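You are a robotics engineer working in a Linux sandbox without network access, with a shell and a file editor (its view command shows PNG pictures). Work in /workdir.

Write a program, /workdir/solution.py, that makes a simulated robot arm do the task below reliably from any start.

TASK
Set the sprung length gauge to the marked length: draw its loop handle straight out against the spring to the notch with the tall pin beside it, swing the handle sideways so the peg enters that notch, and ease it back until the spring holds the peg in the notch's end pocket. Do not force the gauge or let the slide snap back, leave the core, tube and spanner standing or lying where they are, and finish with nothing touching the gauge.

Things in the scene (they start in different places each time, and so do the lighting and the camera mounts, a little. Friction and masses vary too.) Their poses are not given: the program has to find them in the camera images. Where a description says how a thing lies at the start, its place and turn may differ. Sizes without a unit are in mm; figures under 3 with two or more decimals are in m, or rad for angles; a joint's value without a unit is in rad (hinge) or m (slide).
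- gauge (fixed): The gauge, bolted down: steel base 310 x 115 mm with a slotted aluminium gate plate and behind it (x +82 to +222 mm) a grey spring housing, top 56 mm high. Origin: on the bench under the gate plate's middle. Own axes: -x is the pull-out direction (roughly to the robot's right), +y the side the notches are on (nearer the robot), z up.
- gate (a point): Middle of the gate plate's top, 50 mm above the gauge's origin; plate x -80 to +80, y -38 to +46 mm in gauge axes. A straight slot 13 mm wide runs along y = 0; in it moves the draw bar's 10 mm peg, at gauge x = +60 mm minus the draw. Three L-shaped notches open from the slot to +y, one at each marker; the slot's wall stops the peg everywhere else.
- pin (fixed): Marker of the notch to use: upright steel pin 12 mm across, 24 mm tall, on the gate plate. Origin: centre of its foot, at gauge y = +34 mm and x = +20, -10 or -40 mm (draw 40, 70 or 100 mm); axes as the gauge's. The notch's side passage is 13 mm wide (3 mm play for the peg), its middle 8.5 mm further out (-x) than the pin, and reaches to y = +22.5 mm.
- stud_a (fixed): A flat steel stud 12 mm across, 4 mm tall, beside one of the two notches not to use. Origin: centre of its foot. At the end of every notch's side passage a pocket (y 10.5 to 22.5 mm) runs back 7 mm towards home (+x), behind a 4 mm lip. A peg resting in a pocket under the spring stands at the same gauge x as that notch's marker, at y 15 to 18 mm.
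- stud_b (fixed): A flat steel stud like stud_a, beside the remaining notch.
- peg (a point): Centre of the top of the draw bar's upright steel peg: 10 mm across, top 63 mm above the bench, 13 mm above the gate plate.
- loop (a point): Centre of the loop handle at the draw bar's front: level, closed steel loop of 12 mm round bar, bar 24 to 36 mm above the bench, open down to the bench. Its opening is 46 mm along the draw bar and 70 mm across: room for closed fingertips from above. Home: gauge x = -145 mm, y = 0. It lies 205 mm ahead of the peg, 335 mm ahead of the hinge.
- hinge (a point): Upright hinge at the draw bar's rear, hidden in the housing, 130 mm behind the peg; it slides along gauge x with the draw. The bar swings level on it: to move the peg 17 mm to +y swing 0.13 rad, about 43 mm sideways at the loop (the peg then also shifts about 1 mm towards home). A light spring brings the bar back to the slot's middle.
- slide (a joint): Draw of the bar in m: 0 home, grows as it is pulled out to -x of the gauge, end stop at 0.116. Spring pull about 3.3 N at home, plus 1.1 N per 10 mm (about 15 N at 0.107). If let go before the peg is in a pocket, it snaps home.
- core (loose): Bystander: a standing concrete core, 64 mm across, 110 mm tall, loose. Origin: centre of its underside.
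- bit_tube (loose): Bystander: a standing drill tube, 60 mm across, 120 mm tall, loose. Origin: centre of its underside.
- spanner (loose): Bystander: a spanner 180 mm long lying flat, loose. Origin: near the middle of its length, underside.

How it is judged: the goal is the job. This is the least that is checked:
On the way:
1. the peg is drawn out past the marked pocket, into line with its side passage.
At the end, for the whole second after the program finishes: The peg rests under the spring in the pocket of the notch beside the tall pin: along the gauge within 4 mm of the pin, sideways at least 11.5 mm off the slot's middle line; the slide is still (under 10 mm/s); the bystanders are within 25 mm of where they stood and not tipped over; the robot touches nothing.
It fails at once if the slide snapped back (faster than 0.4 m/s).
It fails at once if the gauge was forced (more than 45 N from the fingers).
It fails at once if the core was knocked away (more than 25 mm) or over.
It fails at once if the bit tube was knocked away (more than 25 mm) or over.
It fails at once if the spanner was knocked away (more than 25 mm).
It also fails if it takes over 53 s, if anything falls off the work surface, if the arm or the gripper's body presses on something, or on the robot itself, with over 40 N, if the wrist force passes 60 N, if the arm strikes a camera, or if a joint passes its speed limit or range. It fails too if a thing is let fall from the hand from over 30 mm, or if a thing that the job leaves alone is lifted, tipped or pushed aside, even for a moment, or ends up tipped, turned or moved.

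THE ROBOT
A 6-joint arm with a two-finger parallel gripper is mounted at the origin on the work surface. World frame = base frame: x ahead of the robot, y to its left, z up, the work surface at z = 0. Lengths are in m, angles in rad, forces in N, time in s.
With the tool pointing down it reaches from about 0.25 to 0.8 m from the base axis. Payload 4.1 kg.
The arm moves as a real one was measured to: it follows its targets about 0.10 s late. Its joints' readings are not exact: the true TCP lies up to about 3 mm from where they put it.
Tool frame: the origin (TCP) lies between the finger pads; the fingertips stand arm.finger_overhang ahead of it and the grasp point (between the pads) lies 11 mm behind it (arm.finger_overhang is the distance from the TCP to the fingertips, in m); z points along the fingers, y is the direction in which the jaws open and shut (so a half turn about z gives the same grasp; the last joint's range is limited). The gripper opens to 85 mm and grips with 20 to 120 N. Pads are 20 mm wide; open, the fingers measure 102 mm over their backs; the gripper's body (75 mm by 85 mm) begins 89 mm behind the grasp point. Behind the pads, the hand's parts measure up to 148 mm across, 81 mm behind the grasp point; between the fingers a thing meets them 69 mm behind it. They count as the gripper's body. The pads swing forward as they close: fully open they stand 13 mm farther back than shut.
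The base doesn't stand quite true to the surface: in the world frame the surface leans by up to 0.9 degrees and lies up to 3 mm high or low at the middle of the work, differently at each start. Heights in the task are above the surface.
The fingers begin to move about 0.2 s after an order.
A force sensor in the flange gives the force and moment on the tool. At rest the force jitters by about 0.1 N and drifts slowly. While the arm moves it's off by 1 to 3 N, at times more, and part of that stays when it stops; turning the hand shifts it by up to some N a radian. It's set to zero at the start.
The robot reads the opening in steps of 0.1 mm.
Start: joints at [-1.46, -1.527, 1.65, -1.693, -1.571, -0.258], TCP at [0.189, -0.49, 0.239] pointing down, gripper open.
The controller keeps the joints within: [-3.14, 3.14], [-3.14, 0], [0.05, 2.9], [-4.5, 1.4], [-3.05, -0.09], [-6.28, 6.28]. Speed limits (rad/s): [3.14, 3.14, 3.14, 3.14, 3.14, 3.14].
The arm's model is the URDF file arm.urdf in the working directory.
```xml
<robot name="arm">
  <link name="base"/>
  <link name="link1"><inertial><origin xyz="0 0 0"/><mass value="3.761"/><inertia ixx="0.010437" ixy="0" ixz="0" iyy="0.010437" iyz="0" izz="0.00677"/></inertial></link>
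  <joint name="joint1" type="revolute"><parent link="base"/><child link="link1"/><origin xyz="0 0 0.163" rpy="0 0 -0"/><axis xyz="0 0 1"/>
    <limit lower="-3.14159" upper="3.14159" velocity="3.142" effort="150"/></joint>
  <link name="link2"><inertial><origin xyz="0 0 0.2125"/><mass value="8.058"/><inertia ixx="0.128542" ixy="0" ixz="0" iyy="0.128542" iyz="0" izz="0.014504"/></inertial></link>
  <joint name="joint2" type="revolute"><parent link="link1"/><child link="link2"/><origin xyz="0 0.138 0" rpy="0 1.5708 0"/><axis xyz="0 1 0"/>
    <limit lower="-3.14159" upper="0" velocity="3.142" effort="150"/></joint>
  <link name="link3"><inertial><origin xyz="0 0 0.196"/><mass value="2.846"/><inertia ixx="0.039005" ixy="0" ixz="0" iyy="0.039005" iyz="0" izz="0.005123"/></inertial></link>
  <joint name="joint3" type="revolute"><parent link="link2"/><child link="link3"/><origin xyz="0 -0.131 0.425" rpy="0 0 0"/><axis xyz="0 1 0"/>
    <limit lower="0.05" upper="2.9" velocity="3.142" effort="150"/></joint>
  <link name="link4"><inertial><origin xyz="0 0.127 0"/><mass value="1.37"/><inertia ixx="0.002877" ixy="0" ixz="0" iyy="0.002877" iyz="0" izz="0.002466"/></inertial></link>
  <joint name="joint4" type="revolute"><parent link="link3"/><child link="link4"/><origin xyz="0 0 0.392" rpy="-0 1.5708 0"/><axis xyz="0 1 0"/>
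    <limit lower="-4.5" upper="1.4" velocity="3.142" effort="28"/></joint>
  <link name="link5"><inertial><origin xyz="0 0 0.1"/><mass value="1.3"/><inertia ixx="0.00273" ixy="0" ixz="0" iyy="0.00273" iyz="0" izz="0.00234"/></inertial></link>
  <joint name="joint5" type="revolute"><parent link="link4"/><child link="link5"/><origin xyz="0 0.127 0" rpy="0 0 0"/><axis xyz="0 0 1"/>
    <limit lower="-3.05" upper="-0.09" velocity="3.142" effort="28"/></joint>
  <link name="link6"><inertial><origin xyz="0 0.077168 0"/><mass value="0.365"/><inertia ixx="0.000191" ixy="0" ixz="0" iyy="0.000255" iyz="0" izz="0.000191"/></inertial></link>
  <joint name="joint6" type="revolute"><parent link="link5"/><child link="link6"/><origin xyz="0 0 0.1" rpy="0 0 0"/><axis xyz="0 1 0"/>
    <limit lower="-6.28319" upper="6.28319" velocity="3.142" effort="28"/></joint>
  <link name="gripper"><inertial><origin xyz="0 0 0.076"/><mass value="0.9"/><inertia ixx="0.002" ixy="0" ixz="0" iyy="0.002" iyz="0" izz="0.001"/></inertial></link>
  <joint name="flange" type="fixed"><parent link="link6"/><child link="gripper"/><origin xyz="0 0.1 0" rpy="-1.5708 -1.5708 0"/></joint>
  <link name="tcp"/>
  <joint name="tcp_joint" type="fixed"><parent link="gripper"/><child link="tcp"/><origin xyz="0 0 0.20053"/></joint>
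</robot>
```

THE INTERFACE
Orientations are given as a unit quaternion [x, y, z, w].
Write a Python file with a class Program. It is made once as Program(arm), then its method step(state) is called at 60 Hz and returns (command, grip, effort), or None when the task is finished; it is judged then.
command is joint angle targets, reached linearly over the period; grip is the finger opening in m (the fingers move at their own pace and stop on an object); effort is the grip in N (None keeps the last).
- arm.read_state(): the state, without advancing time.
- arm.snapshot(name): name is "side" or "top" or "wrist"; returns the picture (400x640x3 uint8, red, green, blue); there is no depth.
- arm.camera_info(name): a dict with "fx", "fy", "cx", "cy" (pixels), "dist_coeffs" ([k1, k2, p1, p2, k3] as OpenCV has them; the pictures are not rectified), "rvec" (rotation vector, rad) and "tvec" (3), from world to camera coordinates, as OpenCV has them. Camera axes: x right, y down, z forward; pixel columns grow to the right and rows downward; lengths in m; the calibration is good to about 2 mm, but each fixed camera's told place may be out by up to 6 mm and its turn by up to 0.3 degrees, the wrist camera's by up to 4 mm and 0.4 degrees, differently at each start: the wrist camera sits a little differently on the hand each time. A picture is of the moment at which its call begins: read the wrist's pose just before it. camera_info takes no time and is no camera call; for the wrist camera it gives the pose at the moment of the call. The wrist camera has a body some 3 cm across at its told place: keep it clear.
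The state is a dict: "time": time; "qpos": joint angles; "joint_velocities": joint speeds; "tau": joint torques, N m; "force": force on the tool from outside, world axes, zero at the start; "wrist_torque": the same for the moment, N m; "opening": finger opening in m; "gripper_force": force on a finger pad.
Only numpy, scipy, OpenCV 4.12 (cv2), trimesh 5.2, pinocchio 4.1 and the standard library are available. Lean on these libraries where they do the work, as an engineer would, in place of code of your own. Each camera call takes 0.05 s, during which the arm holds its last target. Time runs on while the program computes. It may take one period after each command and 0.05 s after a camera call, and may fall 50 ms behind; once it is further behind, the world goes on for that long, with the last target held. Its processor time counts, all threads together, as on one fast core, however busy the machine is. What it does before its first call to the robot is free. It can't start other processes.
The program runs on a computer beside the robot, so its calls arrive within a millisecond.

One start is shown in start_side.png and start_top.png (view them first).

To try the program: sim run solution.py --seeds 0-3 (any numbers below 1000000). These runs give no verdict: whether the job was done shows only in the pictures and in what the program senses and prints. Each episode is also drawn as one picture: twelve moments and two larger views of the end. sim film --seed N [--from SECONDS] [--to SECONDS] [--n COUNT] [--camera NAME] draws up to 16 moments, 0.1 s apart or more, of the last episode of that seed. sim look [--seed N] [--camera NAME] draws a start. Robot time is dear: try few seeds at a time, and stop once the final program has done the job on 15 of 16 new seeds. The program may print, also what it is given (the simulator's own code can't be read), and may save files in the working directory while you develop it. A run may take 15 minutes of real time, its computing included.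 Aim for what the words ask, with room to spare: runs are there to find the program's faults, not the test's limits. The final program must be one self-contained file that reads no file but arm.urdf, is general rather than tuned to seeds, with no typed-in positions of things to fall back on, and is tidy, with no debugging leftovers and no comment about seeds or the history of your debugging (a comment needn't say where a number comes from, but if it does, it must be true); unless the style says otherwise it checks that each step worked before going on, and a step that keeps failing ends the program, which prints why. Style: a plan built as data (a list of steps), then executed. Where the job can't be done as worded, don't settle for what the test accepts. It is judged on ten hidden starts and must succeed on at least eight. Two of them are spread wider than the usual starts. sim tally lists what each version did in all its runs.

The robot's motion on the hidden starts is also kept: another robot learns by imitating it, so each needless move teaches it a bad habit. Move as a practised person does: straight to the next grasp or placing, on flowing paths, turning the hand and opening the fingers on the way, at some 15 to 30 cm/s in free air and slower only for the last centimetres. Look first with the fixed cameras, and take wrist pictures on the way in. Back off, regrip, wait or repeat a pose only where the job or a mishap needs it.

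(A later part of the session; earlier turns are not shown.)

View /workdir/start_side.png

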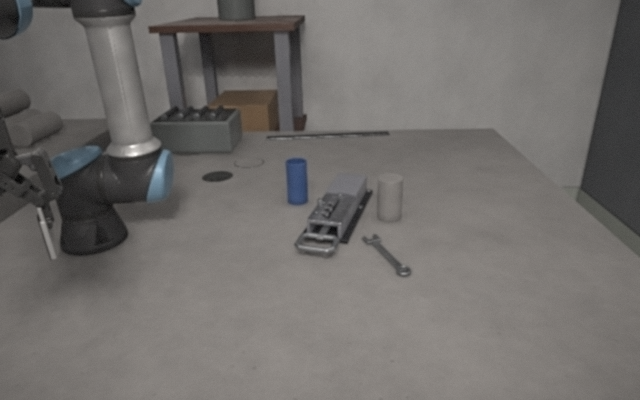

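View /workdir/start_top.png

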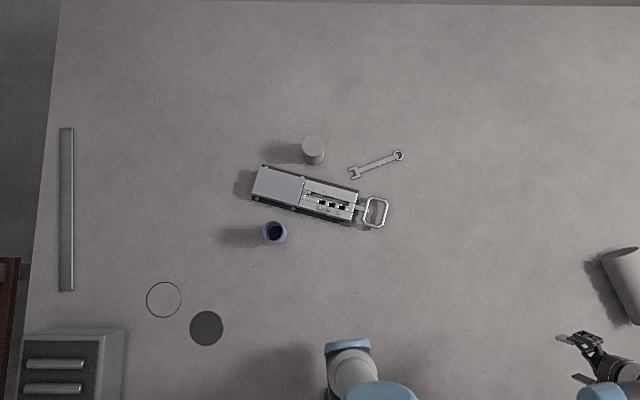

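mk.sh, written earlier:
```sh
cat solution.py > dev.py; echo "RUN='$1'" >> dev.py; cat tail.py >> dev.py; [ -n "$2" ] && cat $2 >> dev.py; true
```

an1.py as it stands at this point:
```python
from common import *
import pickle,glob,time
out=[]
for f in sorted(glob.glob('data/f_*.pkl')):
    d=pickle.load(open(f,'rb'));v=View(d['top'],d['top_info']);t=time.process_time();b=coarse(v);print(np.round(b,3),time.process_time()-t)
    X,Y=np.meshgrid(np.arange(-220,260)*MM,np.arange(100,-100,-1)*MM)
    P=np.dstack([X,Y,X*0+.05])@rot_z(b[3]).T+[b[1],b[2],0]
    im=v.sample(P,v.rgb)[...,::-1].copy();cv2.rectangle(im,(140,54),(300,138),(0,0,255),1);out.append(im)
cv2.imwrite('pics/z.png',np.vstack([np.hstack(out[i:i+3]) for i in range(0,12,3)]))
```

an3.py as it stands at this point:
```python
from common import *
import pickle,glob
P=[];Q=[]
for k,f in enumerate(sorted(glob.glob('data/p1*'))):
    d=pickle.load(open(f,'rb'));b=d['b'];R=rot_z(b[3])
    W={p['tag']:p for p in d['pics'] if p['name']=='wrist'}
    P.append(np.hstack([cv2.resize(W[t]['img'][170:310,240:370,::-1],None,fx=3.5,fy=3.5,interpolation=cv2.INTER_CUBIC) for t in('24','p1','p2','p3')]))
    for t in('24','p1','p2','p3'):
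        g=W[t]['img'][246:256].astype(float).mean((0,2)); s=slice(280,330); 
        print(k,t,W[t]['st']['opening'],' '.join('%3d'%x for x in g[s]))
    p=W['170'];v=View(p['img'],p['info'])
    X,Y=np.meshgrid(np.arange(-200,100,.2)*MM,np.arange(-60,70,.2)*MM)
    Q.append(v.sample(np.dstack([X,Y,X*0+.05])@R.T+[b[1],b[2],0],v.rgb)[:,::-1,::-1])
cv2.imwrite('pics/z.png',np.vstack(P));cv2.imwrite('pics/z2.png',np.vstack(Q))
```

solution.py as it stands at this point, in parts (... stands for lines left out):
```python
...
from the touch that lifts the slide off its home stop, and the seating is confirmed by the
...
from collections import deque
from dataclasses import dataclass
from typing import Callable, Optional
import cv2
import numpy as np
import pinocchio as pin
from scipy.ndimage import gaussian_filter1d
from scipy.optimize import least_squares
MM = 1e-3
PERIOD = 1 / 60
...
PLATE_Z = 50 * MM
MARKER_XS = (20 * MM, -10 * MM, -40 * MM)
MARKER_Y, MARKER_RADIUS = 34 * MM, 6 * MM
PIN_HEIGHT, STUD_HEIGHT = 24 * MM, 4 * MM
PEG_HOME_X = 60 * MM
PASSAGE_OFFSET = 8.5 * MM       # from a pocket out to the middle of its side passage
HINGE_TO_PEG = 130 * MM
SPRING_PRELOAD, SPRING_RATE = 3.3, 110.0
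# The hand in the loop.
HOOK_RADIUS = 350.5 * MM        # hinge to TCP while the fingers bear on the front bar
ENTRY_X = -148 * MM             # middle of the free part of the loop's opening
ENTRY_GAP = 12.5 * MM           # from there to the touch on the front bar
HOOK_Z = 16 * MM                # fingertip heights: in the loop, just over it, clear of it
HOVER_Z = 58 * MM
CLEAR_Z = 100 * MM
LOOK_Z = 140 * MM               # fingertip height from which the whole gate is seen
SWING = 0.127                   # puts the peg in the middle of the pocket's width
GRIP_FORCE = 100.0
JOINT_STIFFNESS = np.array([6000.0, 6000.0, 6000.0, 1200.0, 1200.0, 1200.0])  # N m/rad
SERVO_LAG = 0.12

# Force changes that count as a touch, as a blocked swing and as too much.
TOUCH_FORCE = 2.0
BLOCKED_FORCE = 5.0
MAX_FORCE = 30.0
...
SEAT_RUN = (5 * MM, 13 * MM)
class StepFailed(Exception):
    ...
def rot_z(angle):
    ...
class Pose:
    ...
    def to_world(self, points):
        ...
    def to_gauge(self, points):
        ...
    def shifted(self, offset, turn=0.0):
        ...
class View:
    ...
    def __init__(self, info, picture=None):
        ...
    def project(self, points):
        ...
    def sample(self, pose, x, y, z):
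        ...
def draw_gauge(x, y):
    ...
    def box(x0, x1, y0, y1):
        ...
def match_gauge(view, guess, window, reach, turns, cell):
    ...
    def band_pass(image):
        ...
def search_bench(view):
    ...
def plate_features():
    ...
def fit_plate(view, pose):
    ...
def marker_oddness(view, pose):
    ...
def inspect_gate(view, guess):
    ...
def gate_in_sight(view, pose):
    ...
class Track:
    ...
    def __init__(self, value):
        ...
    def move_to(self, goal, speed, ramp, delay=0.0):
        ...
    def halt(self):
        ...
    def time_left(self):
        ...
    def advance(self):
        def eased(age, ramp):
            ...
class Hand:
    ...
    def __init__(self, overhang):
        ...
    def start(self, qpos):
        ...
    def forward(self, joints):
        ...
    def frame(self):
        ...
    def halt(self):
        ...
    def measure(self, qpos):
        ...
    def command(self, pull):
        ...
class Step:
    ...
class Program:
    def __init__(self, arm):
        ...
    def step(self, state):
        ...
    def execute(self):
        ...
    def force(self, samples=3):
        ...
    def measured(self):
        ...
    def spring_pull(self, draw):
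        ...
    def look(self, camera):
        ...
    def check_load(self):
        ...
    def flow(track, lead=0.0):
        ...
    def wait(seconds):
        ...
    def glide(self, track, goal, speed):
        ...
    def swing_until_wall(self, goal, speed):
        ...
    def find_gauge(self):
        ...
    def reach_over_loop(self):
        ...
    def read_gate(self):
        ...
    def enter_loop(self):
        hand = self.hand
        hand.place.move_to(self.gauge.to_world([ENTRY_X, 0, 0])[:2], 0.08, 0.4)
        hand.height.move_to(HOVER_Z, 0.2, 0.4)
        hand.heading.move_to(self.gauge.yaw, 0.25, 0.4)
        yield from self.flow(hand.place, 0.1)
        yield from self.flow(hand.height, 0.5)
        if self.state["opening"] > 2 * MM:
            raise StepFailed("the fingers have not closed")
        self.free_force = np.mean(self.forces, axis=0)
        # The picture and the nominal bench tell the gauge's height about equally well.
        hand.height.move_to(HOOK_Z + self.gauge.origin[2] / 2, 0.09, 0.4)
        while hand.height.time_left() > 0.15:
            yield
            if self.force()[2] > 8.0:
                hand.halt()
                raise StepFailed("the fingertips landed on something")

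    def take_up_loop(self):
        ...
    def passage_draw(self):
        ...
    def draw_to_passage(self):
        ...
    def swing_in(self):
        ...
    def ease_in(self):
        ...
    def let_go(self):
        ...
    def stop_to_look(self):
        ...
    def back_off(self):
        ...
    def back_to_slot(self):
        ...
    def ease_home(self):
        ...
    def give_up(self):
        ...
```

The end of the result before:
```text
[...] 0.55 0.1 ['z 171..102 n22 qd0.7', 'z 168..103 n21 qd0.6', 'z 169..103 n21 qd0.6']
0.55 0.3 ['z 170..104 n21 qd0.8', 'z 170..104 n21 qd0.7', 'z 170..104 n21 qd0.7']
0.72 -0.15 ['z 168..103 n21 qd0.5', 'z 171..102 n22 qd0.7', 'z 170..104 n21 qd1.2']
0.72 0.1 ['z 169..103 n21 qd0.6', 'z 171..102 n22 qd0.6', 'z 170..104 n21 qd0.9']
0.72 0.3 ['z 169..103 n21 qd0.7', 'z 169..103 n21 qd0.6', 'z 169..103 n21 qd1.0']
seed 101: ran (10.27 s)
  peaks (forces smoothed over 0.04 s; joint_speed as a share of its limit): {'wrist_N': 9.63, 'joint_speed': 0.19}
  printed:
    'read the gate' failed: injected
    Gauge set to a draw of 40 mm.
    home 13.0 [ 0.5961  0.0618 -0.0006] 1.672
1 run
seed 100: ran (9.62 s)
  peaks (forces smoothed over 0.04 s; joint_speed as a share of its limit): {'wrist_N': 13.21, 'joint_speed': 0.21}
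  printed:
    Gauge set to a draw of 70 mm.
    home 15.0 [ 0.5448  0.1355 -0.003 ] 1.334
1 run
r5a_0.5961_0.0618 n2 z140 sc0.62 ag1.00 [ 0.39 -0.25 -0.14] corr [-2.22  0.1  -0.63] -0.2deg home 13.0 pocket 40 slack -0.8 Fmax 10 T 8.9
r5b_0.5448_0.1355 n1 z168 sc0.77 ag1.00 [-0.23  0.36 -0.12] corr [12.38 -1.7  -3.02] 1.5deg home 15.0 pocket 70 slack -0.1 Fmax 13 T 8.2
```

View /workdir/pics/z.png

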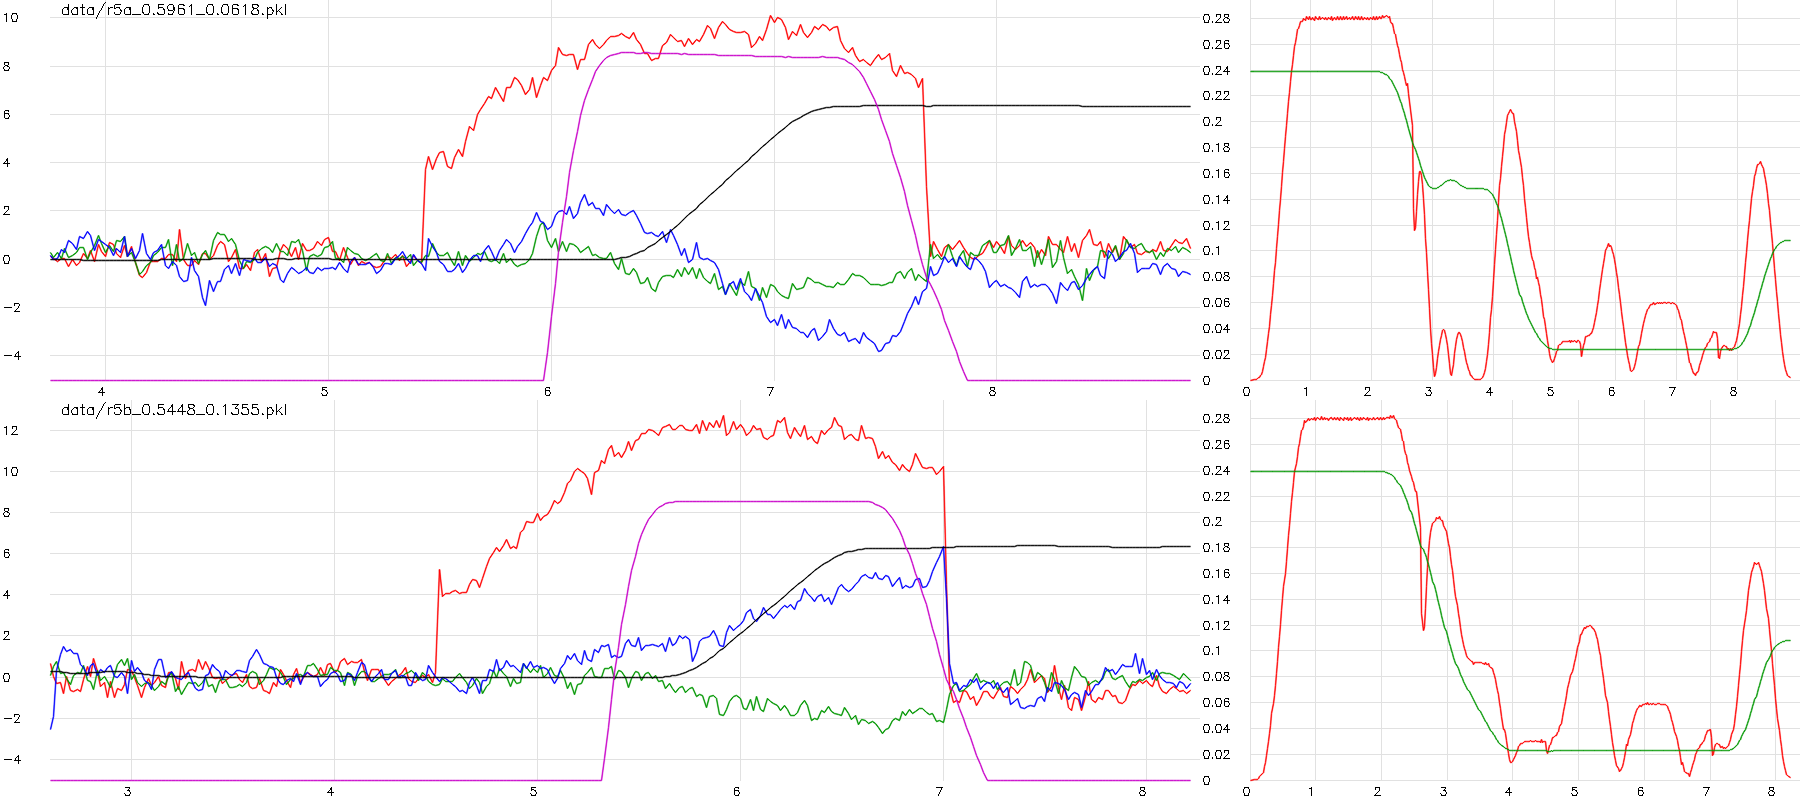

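```bash
cd /workdir; sed -i "s/# The picture and the nominal bench tell the gauge's height about equally well./# Neither the picture nor the nominal bench gives the exact height: take their mean./; s/# fingertip height from which the whole gate is seen/# fingertip height for a picture at a standstill/" solution.py; sed -n 1,215p solution.py; sim run solution.py --seeds 2000-2015 | tee final.txt
```

```text
"""Set the sprung length gauge to the notch marked by the tall pin.

The top camera finds the gauge, and one wrist picture on the way in refines its pose and
shows which marker is the pin. The closed fingertips hook the loop. The draw is measured
from the touch that lifts the slide off its home stop, and the seating is confirmed by the
place at which the spring's pull leaves the fingers.

Lengths are in m, angles in rad, forces in N and times in s.
"""
from collections import deque
from dataclasses import dataclass
from typing import Callable, Optional

import cv2
import numpy as np
import pinocchio as pin
from scipy.ndimage import gaussian_filter1d
from scipy.optimize import least_squares

MM = 1e-3
PERIOD = 1 / 60

# The gauge, in its own axes.
PLATE_Z = 50 * MM
MARKER_XS = (20 * MM, -10 * MM, -40 * MM)
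MARKER_Y, MARKER_RADIUS = 34 * MM, 6 * MM
PIN_HEIGHT, STUD_HEIGHT = 24 * MM, 4 * MM
PEG_HOME_X = 60 * MM
PASSAGE_OFFSET = 8.5 * MM       # from a pocket out to the middle of its side passage
HINGE_TO_PEG = 130 * MM
SPRING_PRELOAD, SPRING_RATE = 3.3, 110.0

# The hand in the loop.
HOOK_RADIUS = 350.5 * MM        # hinge to TCP while the fingers bear on the front bar
ENTRY_X = -148 * MM             # middle of the free part of the loop's opening
ENTRY_GAP = 12.5 * MM           # from there to the touch on the front bar
HOOK_Z = 16 * MM                # fingertip heights: in the loop, just over it, clear of it
HOVER_Z = 58 * MM
CLEAR_Z = 100 * MM
LOOK_Z = 140 * MM               # fingertip height for a picture at a standstill
SWING = 0.127                   # puts the peg in the middle of the pocket's width
GRIP_FORCE = 100.0
JOINT_STIFFNESS = np.array([6000.0, 6000.0, 6000.0, 1200.0, 1200.0, 1200.0])  # N m/rad
SERVO_LAG = 0.12

# Force changes that count as a touch, as a blocked swing and as too much.
TOUCH_FORCE = 2.0
BLOCKED_FORCE = 5.0
MAX_FORCE = 30.0

# Eased back from a side passage, the peg runs 7 to 10 mm to the pocket's end, but at most
# 3 mm if it lands on the lip.
SEAT_RUN = (5 * MM, 13 * MM)


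class StepFailed(Exception):
    """A step's check did not hold."""


def rot_z(angle):
    c, s = np.cos(angle), np.sin(angle)
    return np.array([[c, -s, 0.0], [s, c, 0.0], [0.0, 0.0, 1.0]])


# ------------------------------------------------------------------------------ vision

@dataclass
class Pose:
    """Place and heading of the gauge in the world."""
    origin: np.ndarray
    yaw: float

    def to_world(self, points):
        return np.asarray(points) @ rot_z(self.yaw).T + self.origin

    def to_gauge(self, points):
        return (np.asarray(points) - self.origin) @ rot_z(self.yaw)

    def shifted(self, offset, turn=0.0):
        return Pose(self.to_world(offset), self.yaw + turn)


class View:
    """A calibrated camera and, optionally, its picture as log brightness."""

    def __init__(self, info, picture=None):
        self.rotation = cv2.Rodrigues(np.asarray(info["rvec"], float))[0]
        self.translation = np.asarray(info["tvec"], float)
        self.centre = -self.rotation.T @ self.translation
        self.focal = np.array([info["fx"], info["fy"]])
        self.principal = np.array([info["cx"], info["cy"]])
        self.radial = np.asarray(info["dist_coeffs"], float)[[4, 1, 0]]
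        if picture is not None:
            grey = cv2.cvtColor(picture, cv2.COLOR_RGB2GRAY).astype(np.float32)
            self.image = np.log(cv2.GaussianBlur(grey, (0, 0), 0.6) + 20)

    def project(self, points):
        local = points @ self.rotation.T + self.translation
        ray = local[..., :2] / local[..., 2:]
        r2 = (ray * ray).sum(-1, keepdims=True)
        return ray * (1 + r2 * np.polyval(self.radial, r2)) * self.focal + self.principal

    def sample(self, pose, x, y, z):
        """The picture's values at a 2-D array of points given in the axes of pose."""
        points = pose.to_world(np.stack(np.broadcast_arrays(x, y, z), -1))
        pixels = self.project(points).astype(np.float32)
        return cv2.remap(self.image, pixels, None, cv2.INTER_LINEAR,
                         borderMode=cv2.BORDER_REPLICATE)


def draw_gauge(x, y):
    """Rough brightness of the gauge from above, relative to the bench."""
    def box(x0, x1, y0, y1):
        return (x > x0 * MM) & (x < x1 * MM) & (y > y0 * MM) & (y < y1 * MM)

    shade = np.zeros(x.shape, np.float32)
    shade[box(-84, 226, -53, 62)] = -0.9                                 # base
    shade[box(-80, 222, -38, 46)] = 0.25                                 # plate and housing
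    shade[box(-63, 67, -6.5, 6.5)] = -0.4                                # slot
    for marker in np.array(MARKER_XS) / MM:                              # notches
        shade[box(marker - 15, marker - 2, 6, 22.5)] = -1.3
        shade[box(marker - 15, marker + 5, 10.5, 22.5)] = -1.3
    shade[box(-180, -110, -47, 47) & ~box(-168, -122, -35, 35)] = 0.25   # loop
    return shade


def match_gauge(view, guess, window, reach, turns, cell):
    """Best match of the drawn gauge near guess, on the picture rectified to the plate.

    window (x0, x1, y0, y1) is the part of the drawing used, reach (x, y) how far it is
    shifted, and turns the headings tried. Returns the pose and its correlation.
    """
    def band_pass(image):
        return cv2.GaussianBlur(image, (0, 0), 0.8) - cv2.GaussianBlur(image, (0, 0), 4)

    xs, ys = np.arange(*window[:2], cell), np.arange(*window[2:], cell)
    nx, ny = (int(r / cell) for r in reach)
    scene = band_pass(view.sample(
        guess, xs[0] + cell * np.arange(-nx, len(xs) + nx),
        ys[0] + cell * np.arange(-ny, len(ys) + ny)[:, None], PLATE_Z))
    x, y = np.meshgrid(xs, ys)
    matches = []
    for turn in turns:
        c, s = np.cos(turn), np.sin(turn)
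        drawing = band_pass(draw_gauge(c * x + s * y, c * y - s * x))
        _, score, _, (i, j) = cv2.minMaxLoc(
            cv2.matchTemplate(scene, drawing, cv2.TM_CCORR_NORMED))
        matches.append((guess.shifted([(i - nx) * cell, (j - ny) * cell, 0.0], turn), score))
    return max(matches, key=lambda match: match[1])


def search_bench(view):
    """Find the gauge anywhere in the arm's reach, its loop roughly to the robot's right."""
    workspace = Pose(np.array([0.5, 0.0, 0.0]), np.pi / 2)
    pose, score = match_gauge(view, workspace, (-0.2, 0.24, -0.24, 0.24), (0.5, 0.32),
                              np.radians(np.arange(-60, 61, 3)), 4 * MM)
    if score < 0.5:
        raise StepFailed(f"no gauge in the top picture (best match {score:.2f})")
    return pose


def plate_features():
    """Short straight marks on the plate's top: middles, normals, and which are lines.

    The lines are the scale's ticks. The rest are the rims of the slot and the notches that
    face away from the wrist camera, with their normals towards the bright metal.
    """
    rows = [(x * MM, -14 * MM, 1, 0, 1) for x in range(-60, 51, 10)]
    rows += [(x * MM, -6.5 * MM, 0, -1, 0) for x in range(-55, 46, 7)]
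    rows += [(x - 15 * MM, 14 * MM, -1, 0, 0) for x in MARKER_XS]
    rows = np.array(rows)
    return rows[:, :2], rows[:, 2:4], rows[:, 4] > 0


def fit_plate(view, pose):
    """Refine pose on the plate's marks. Returns it and the share of marks that agree."""
    middles, normals, is_line = plate_features()
    tangents = normals[:, ::-1]
    step, span = 0.2 * MM, 14
    across = step * np.arange(-29, 30)
    along = MM * np.linspace(-2.5, 2.5, 6)
    for _ in range(3):
        points = (middles[:, None, None] + normals[:, None, None] * across[:, None, None]
                  + tangents[:, None, None] * along[:, None]).reshape(len(middles), -1, 2)
        profiles = view.sample(pose, points[..., 0], points[..., 1], PLATE_Z)
        profiles = np.exp(profiles).reshape(len(middles), len(across), -1).mean(-1)
        profiles = gaussian_filter1d(profiles, 1 * MM / step)   # evens out motion blur
        before, at, after = profiles[:, :-2 * span], profiles[:, span:-span], profiles[:, 2 * span:]
        response = np.where(is_line[:, None], before + after - 2 * at,
                            np.gradient(at, axis=1))
        offsets = across[span:-span][response.argmax(1)]

        camera = pose.to_gauge(view.centre)
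        spread = (middles - camera[:2]) / (camera[2] - PLATE_Z)
        swept = middles[:, ::-1] * [-1, 1]
        jacobian = np.c_[normals, (normals * spread).sum(1), (normals * swept).sum(1)]
        fit = least_squares(lambda d: jacobian @ d - offsets, np.zeros(4), lambda d: jacobian,
                            loss="soft_l1", f_scale=0.2 * MM, gtol=1e-12)
        pose = pose.shifted(fit.x[:3], fit.x[3])
    return pose, np.mean(np.abs(fit.fun) < 0.8 * MM)


def marker_oddness(view, pose):
    """For each marker, how alike the other two look: the pin is the odd one out.

    The markers are compared where a stud's top and where the pin's top would show.
    """
    radius = 1.5 * MARKER_RADIUS
    x, y = np.meshgrid(*2 * [np.linspace(-radius, radius, 25)])
    disc = np.hypot(x, y) < radius
    unlike = np.zeros(3)
    for height in (STUD_HEIGHT, PIN_HEIGHT):
        patches = [view.sample(pose, marker + x, MARKER_Y + y, PLATE_Z + height)
                   for marker in MARKER_XS]
        details = [(patch - cv2.GaussianBlur(patch, (0, 0), 3))[disc] for patch in patches]
seed 2000: ran (9.53 s, 0.05 s of it while the program computed)
  peaks (forces smoothed over 0.04 s; joint_speed as a share of its limit): {'wrist_N': 15.38, 'joint_speed': 0.21}
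  printed:
    Gauge set to a draw of 70 mm.
seed 2001: ran (8.83 s)
  peaks (forces smoothed over 0.04 s; joint_speed as a share of its limit): {'wrist_N': 11.29, 'joint_speed': 0.29}
  printed:
    Gauge set to a draw of 40 mm.
seed 2002: ran (10.06 s, 0.07 s of it while the program computed)
  peaks (forces smoothed over 0.04 s; joint_speed as a share of its limit): {'wrist_N': 16.18, 'joint_speed': 0.22}
  printed:
    Gauge set to a draw of 100 mm.
seed 2003: ran (9.92 s, 0.05 s of it while the program computed)
  peaks (forces smoothed over 0.04 s; joint_speed as a share of its limit): {'wrist_N': 9.2, 'joint_speed': 0.19}
  printed:
    Gauge set to a draw of 40 mm.
seed 2004: ran (9.0 s)
  peaks (forces smoothed over 0.04 s; joint_speed as a share of its limit): {'wrist_N': 9.14, 'joint_speed': 0.18}
  printed:
    Gauge set to a draw of 40 mm.
seed 2005: ran (8.98 s)
  peaks (forces smoothed over 0.04 s; joint_speed as a share of its limit): {'wrist_N': 12.43, 'joint_speed': 0.2}
  printed:
    Gauge set to a draw of 40 mm.
seed 2006: ran (9.77 s)
  peaks (forces smoothed over 0.04 s; joint_speed as a share of its limit): {'wrist_N': 15.8, 'joint_speed': 0.18}
  printed:
    Gauge set to a draw of 100 mm.
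seed 2007: ran (9.53 s)
  peaks (forces smoothed over 0.04 s; joint_speed as a share of its limit): {'wrist_N': 17.47, 'joint_speed': 0.18}
  printed:
    Gauge set to a draw of 100 mm.
seed 2008: ran (9.37 s)
  peaks (forces smoothed over 0.04 s; joint_speed as a share of its limit): {'wrist_N': 12.75, 'joint_speed': 0.23}
  printed:
    Gauge set to a draw of 70 mm.
seed 2009: ran (9.27 s, 0.05 s of it while the program computed)
  peaks (forces smoothed over 0.04 s; joint_speed as a share of its limit): {'wrist_N': 9.56, 'joint_speed': 0.24}
  printed:
    Gauge set to a draw of 40 mm.
seed 2010: ran (9.12 s)
  peaks (forces smoothed over 0.04 s; joint_speed as a share of its limit): {'wrist_N': 10.3, 'joint_speed': 0.24}
  printed:
    Gauge set to a draw of 40 mm.
seed 2011: ran (9.07 s, 0.05 s of it while the program computed)
  peaks (forces smoothed over 0.04 s; joint_speed as a share of its limit): {'wrist_N': 9.15, 'joint_speed': 0.18}
  printed:
    Gauge set to a draw of 40 mm.
seed 2012: ran (9.12 s)
  peaks (forces smoothed over 0.04 s; joint_speed as a share of its limit): {'wrist_N': 9.65, 'joint_speed': 0.19}
  printed:
    Gauge set to a draw of 40 mm.
seed 2013: ran (9.03 s)
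  peaks (forces smoothed over 0.04 s; joint_speed as a share of its limit): {'wrist_N': 9.81, 'joint_speed': 0.18}
  printed:
    Gauge set to a draw of 40 mm.
seed 2014: ran (9.23 s)
  peaks (forces smoothed over 0.04 s; joint_speed as a share of its limit): {'wrist_N': 11.04, 'joint_speed': 0.19}
  printed:
    Gauge set to a draw of 40 mm.
seed 2015: ran (9.82 s, 0.05 s of it while the program computed)
  peaks (forces smoothed over 0.04 s; joint_speed as a share of its limit): {'wrist_N': 15.2, 'joint_speed': 0.19}
  printed:
    Gauge set to a draw of 70 mm.
seed 2000 drawn, picture: /workdir/pics/film_50_2000.png
seed 2001 drawn, picture: /workdir/pics/film_50_2001.png
seed 2002 drawn, picture: /workdir/pics/film_50_2002.png
seed 2003 drawn, picture: /workdir/pics/film_50_2003.png
seed 2004 drawn, picture: /workdir/pics/film_50_2004.png
seed 2005 drawn, picture: /workdir/pics/film_50_2005.png
seed 2006 drawn, picture: /workdir/pics/film_50_2006.png
seed 2007 drawn, picture: /workdir/pics/film_50_2007.png
seed 2008 drawn, picture: /workdir/pics/film_50_2008.png
seed 2009 drawn, picture: /workdir/pics/film_50_2009.png
seed 2010 drawn, picture: /workdir/pics/film_50_2010.png
seed 2011 drawn, picture: /workdir/pics/film_50_2011.png
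seed 2012 drawn, picture: /workdir/pics/film_50_2012.png
seed 2013 drawn, picture: /workdir/pics/film_50_2013.png
seed 2014 drawn, picture: /workdir/pics/film_50_2014.png
seed 2015 drawn, picture: /workdir/pics/film_50_2015.png
16 run
```

```bash
cd /workdir; for s in $(seq 2000 2015); do sim film --seed $s --from 2.3 --to 3.2 --n 4 --camera wrist; done > films.txt; cat films.txt | head -4; python - <<'E'
import cv2,numpy as np,re
fs=re.findall(r'/workdir/\S+png',open('films.txt').read());print(len(fs),cv2.imread(fs[0]).shape)
O=[]
for s in range(2000,2016):
    im=cv2.imread('pics/film_50_%d.png'%s)[675:,600:][110:330,150:450];im=cv2.resize(im,None,fx=1.6,fy=1.6,interpolation=cv2.INTER_CUBIC);cv2.putText(im,str(s),(5,20),0,.7,(0,255,255),2);O.append(im)
cv2.imwrite('pics/z.png',np.vstack([np.hstack(O[i:i+4]) for i in range(0,16,4)]))
cv2.imwrite('pics/z2.png',cv2.imread(fs[0]))
E
```

View /workdir/pics/z.png

View /workdir/pics/z2.png

```text
picture: /workdir/pics/part_0_2000.png
picture: /workdir/pics/part_1_2001.png
picture: /workdir/pics/part_2_2002.png
picture: /workdir/pics/part_3_2003.png
16 (900, 1200, 3)
```

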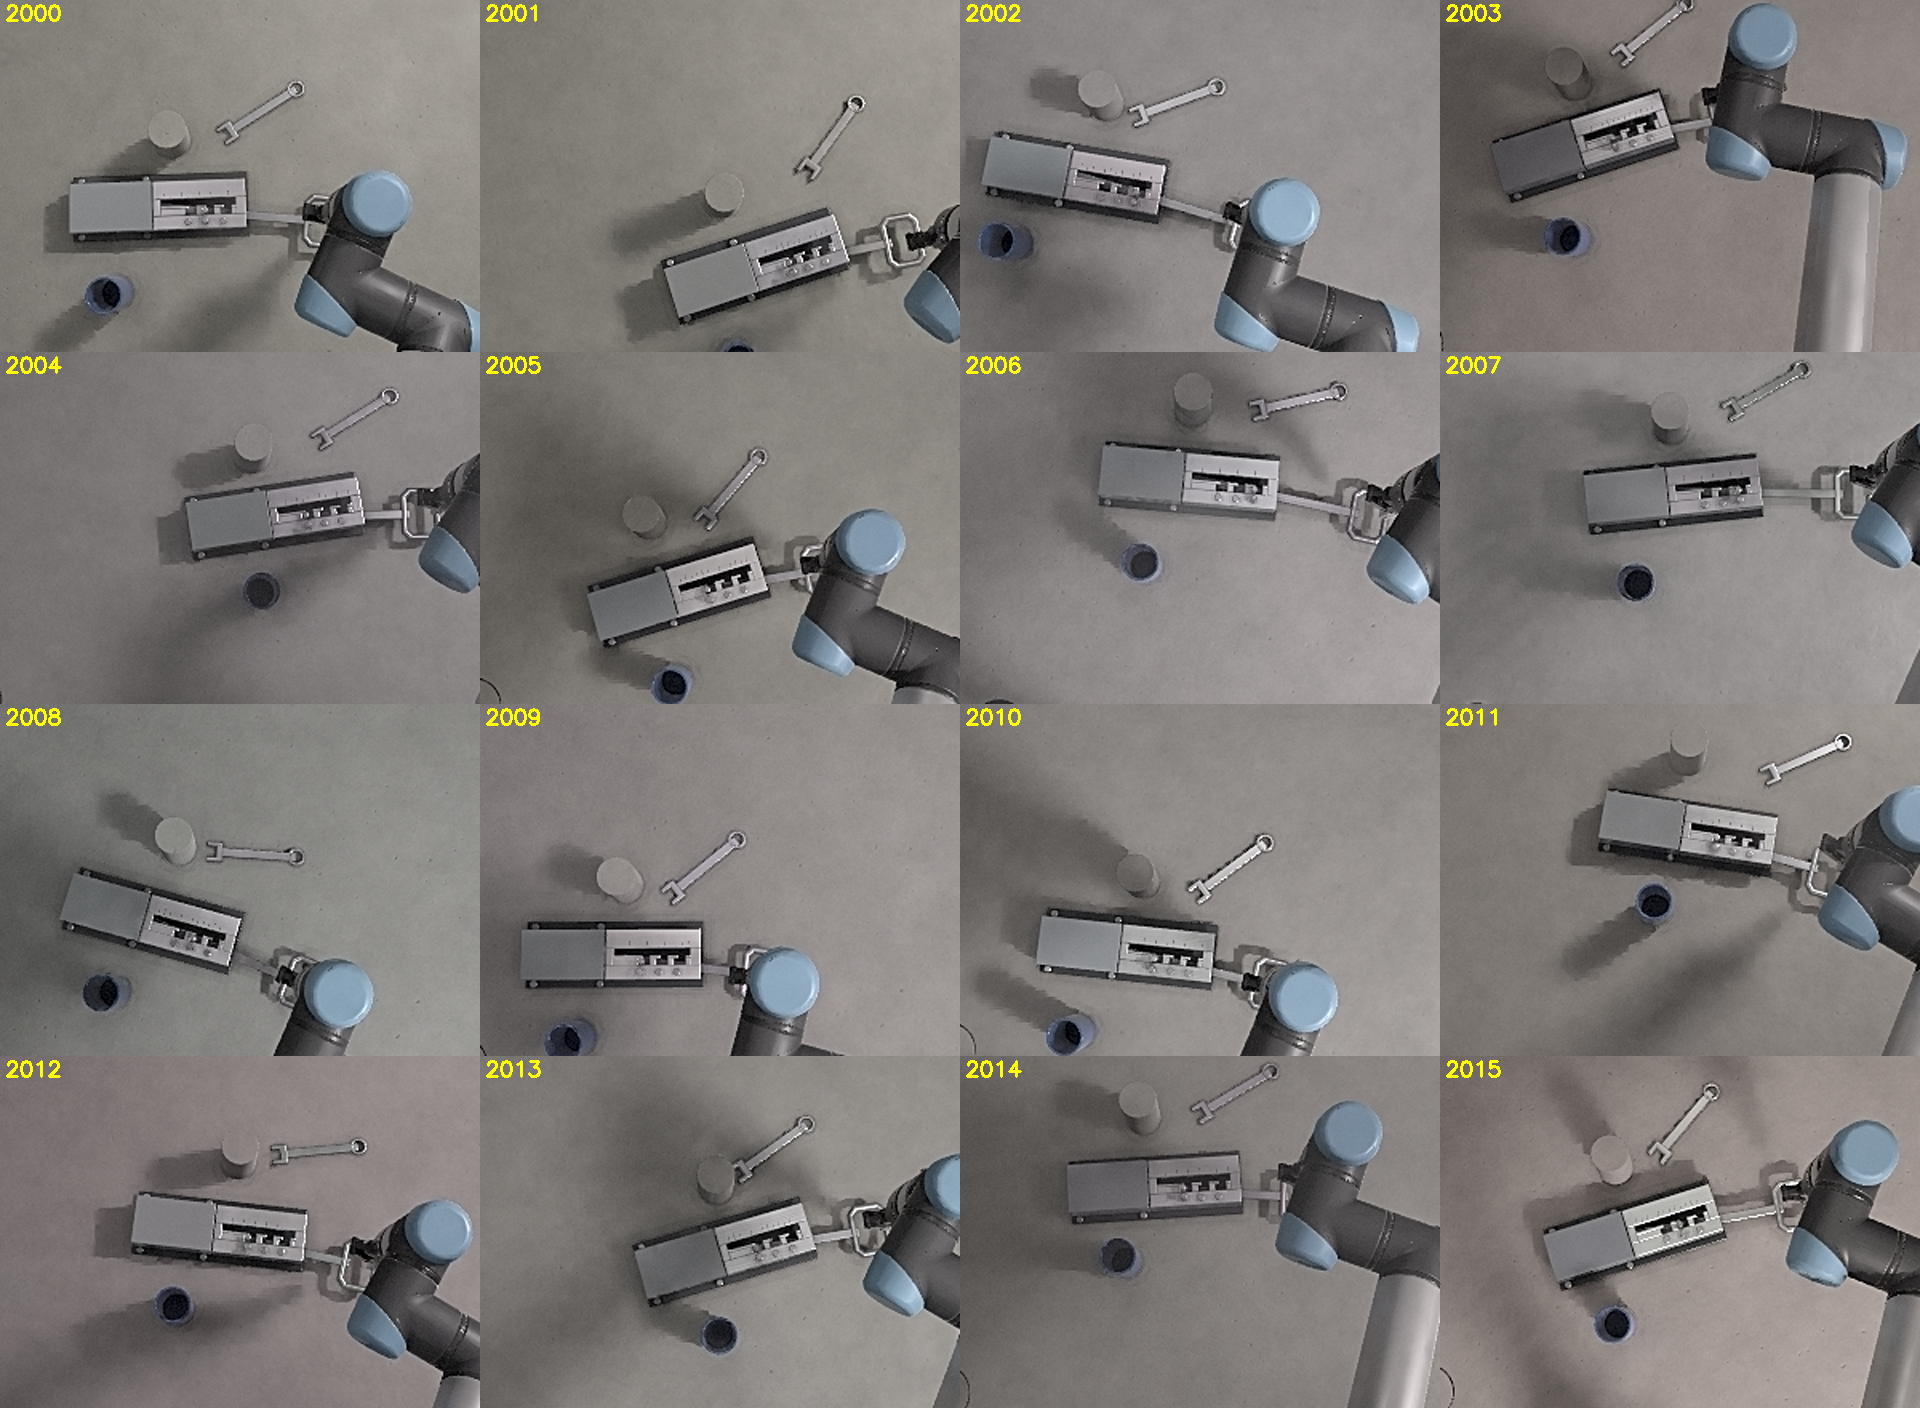

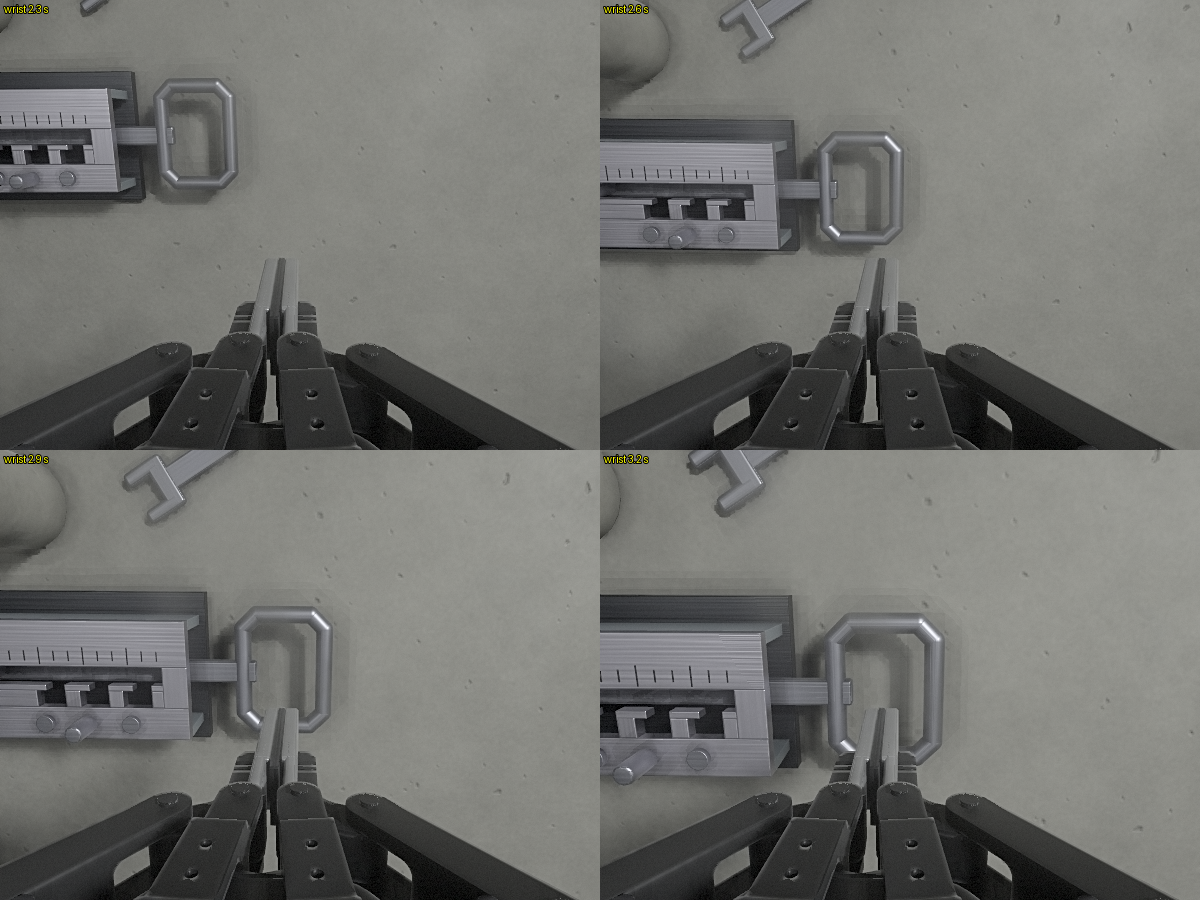

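```bash
cd /workdir; python - <<'E'
import cv2,numpy as np,re
fs=re.findall(r'/workdir/\S+png',open('films.txt').read());ds=re.findall(r'draw of (\d+)',open('final.txt').read())
O=[]
for f,d in zip(fs,ds):
    im=cv2.imread(f);t=np.hstack([im[y+130:y+340,x:x+220] for y in(0,450) for x in(0,600)]);t=cv2.convertScaleAbs(t,alpha=1.4)
    cv2.putText(t,f[-8:-4]+': '+d,(5,20),0,.7,(0,255,255),2);O.append(t)
cv2.imwrite('pics/z.png',np.vstack([np.hstack(O[i:i+2]) for i in range(0,16,2)]))
E
sim tally
```

View /workdir/pics/z.png

```text
version 1, probe0.py: 12 runs, on seeds 0-11; peak wrist force 0 N, highest fall 0 mm, largest shift of a thing to be left alone 0 mm
version 2, probe1.py: 2 runs, on seeds 0-1; peak wrist force 14 N, highest fall 0 mm, largest shift of a thing to be left alone 0 mm
version 3, dev.py: 3 runs, on seeds 0-2; peak wrist force 16 N, highest fall 0 mm, largest shift of a thing to be left alone 0 mm
version 4, dev.py: 3 runs, on seeds 0-2; peak wrist force 37 N, highest fall 0 mm, largest shift of a thing to be left alone 0 mm
version 5, dev.py: 4 runs, on seeds 0-3; peak wrist force 28 N, highest fall 0 mm, largest shift of a thing to be left alone 0 mm
version 6, dev.py: 8 runs, on seeds 100-107; peak wrist force 16 N, highest fall 0 mm, largest shift of a thing to be left alone 0 mm
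version 7, dev.py: 1 runs, on seeds 101; peak wrist force 10 N, highest fall 0 mm, largest shift of a thing to be left alone 0 mm
version 8, dev.py: 1 runs, on seeds 100; peak wrist force 13 N, highest fall 0 mm, largest shift of a thing to be left alone 0 mm
version 9, solution.py as it stands: 16 runs, on seeds 2000-2015; peak wrist force 18 N, highest fall 0 mm, largest shift of a thing to be left alone 0 mm
```

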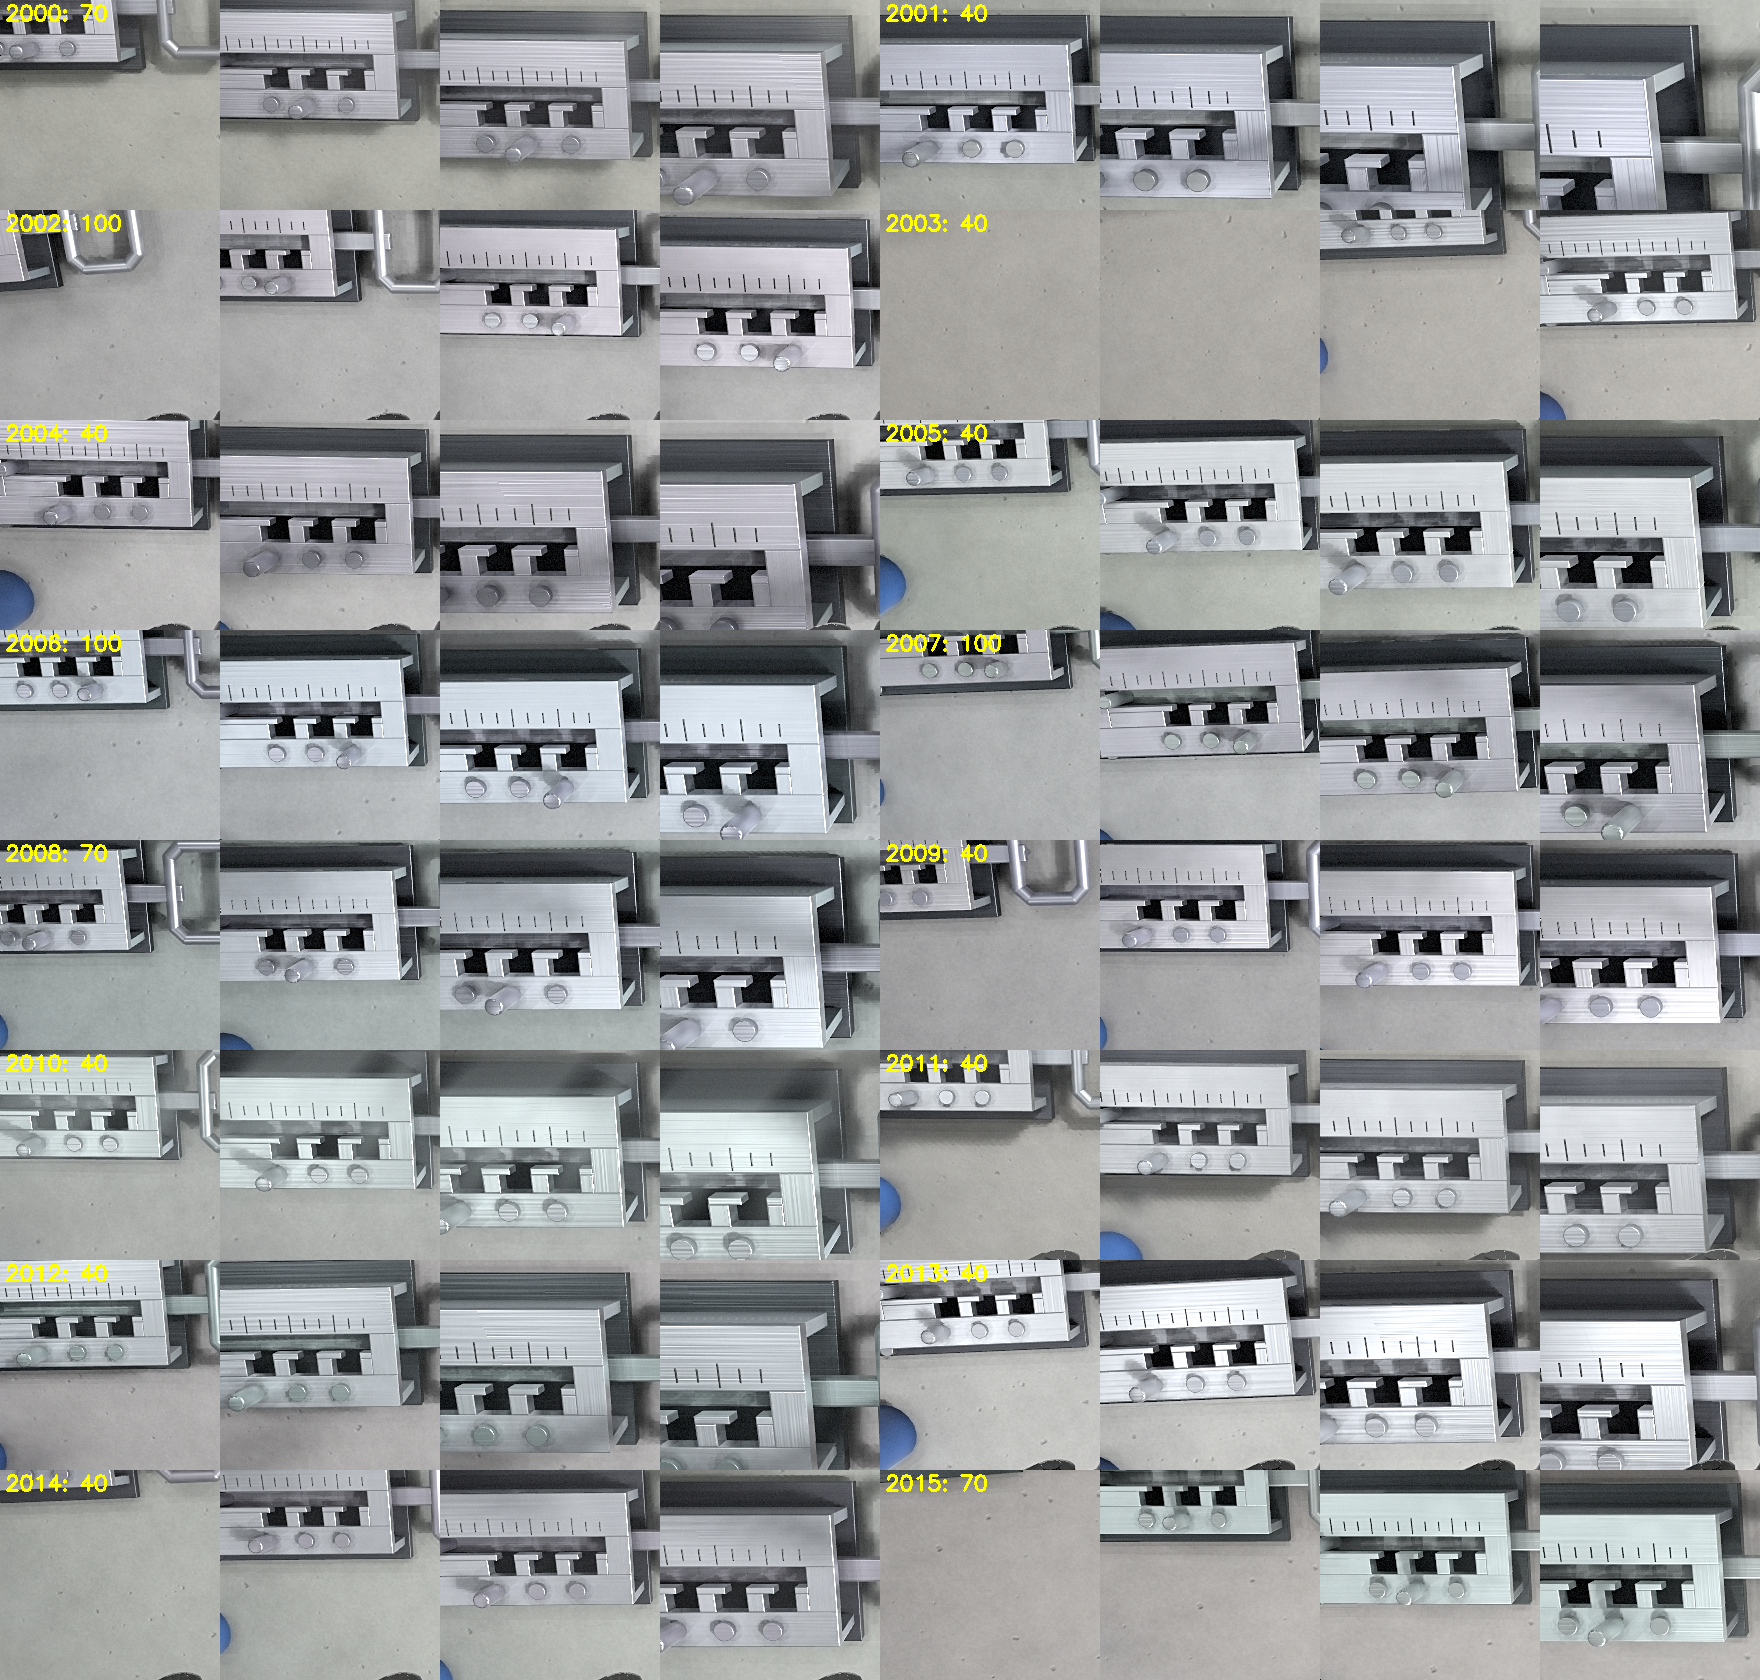

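```bash
cd /workdir; mkdir -p scratch; mv an*.py probe*.py common.py plot.py tail.py inj.py dev.py mk.sh films.txt final.txt data scratch/; rm -rf __pycache__; ls; sim tally | tail -1
```

```text
arm.urdf
pics
scratch
solution.py
start_side.png
start_top.png
version 9, solution.py as it stands: 16 runs, on seeds 2000-2015; peak wrist force 18 N, highest fall 0 mm, largest shift of a thing to be left alone 0 mm
```

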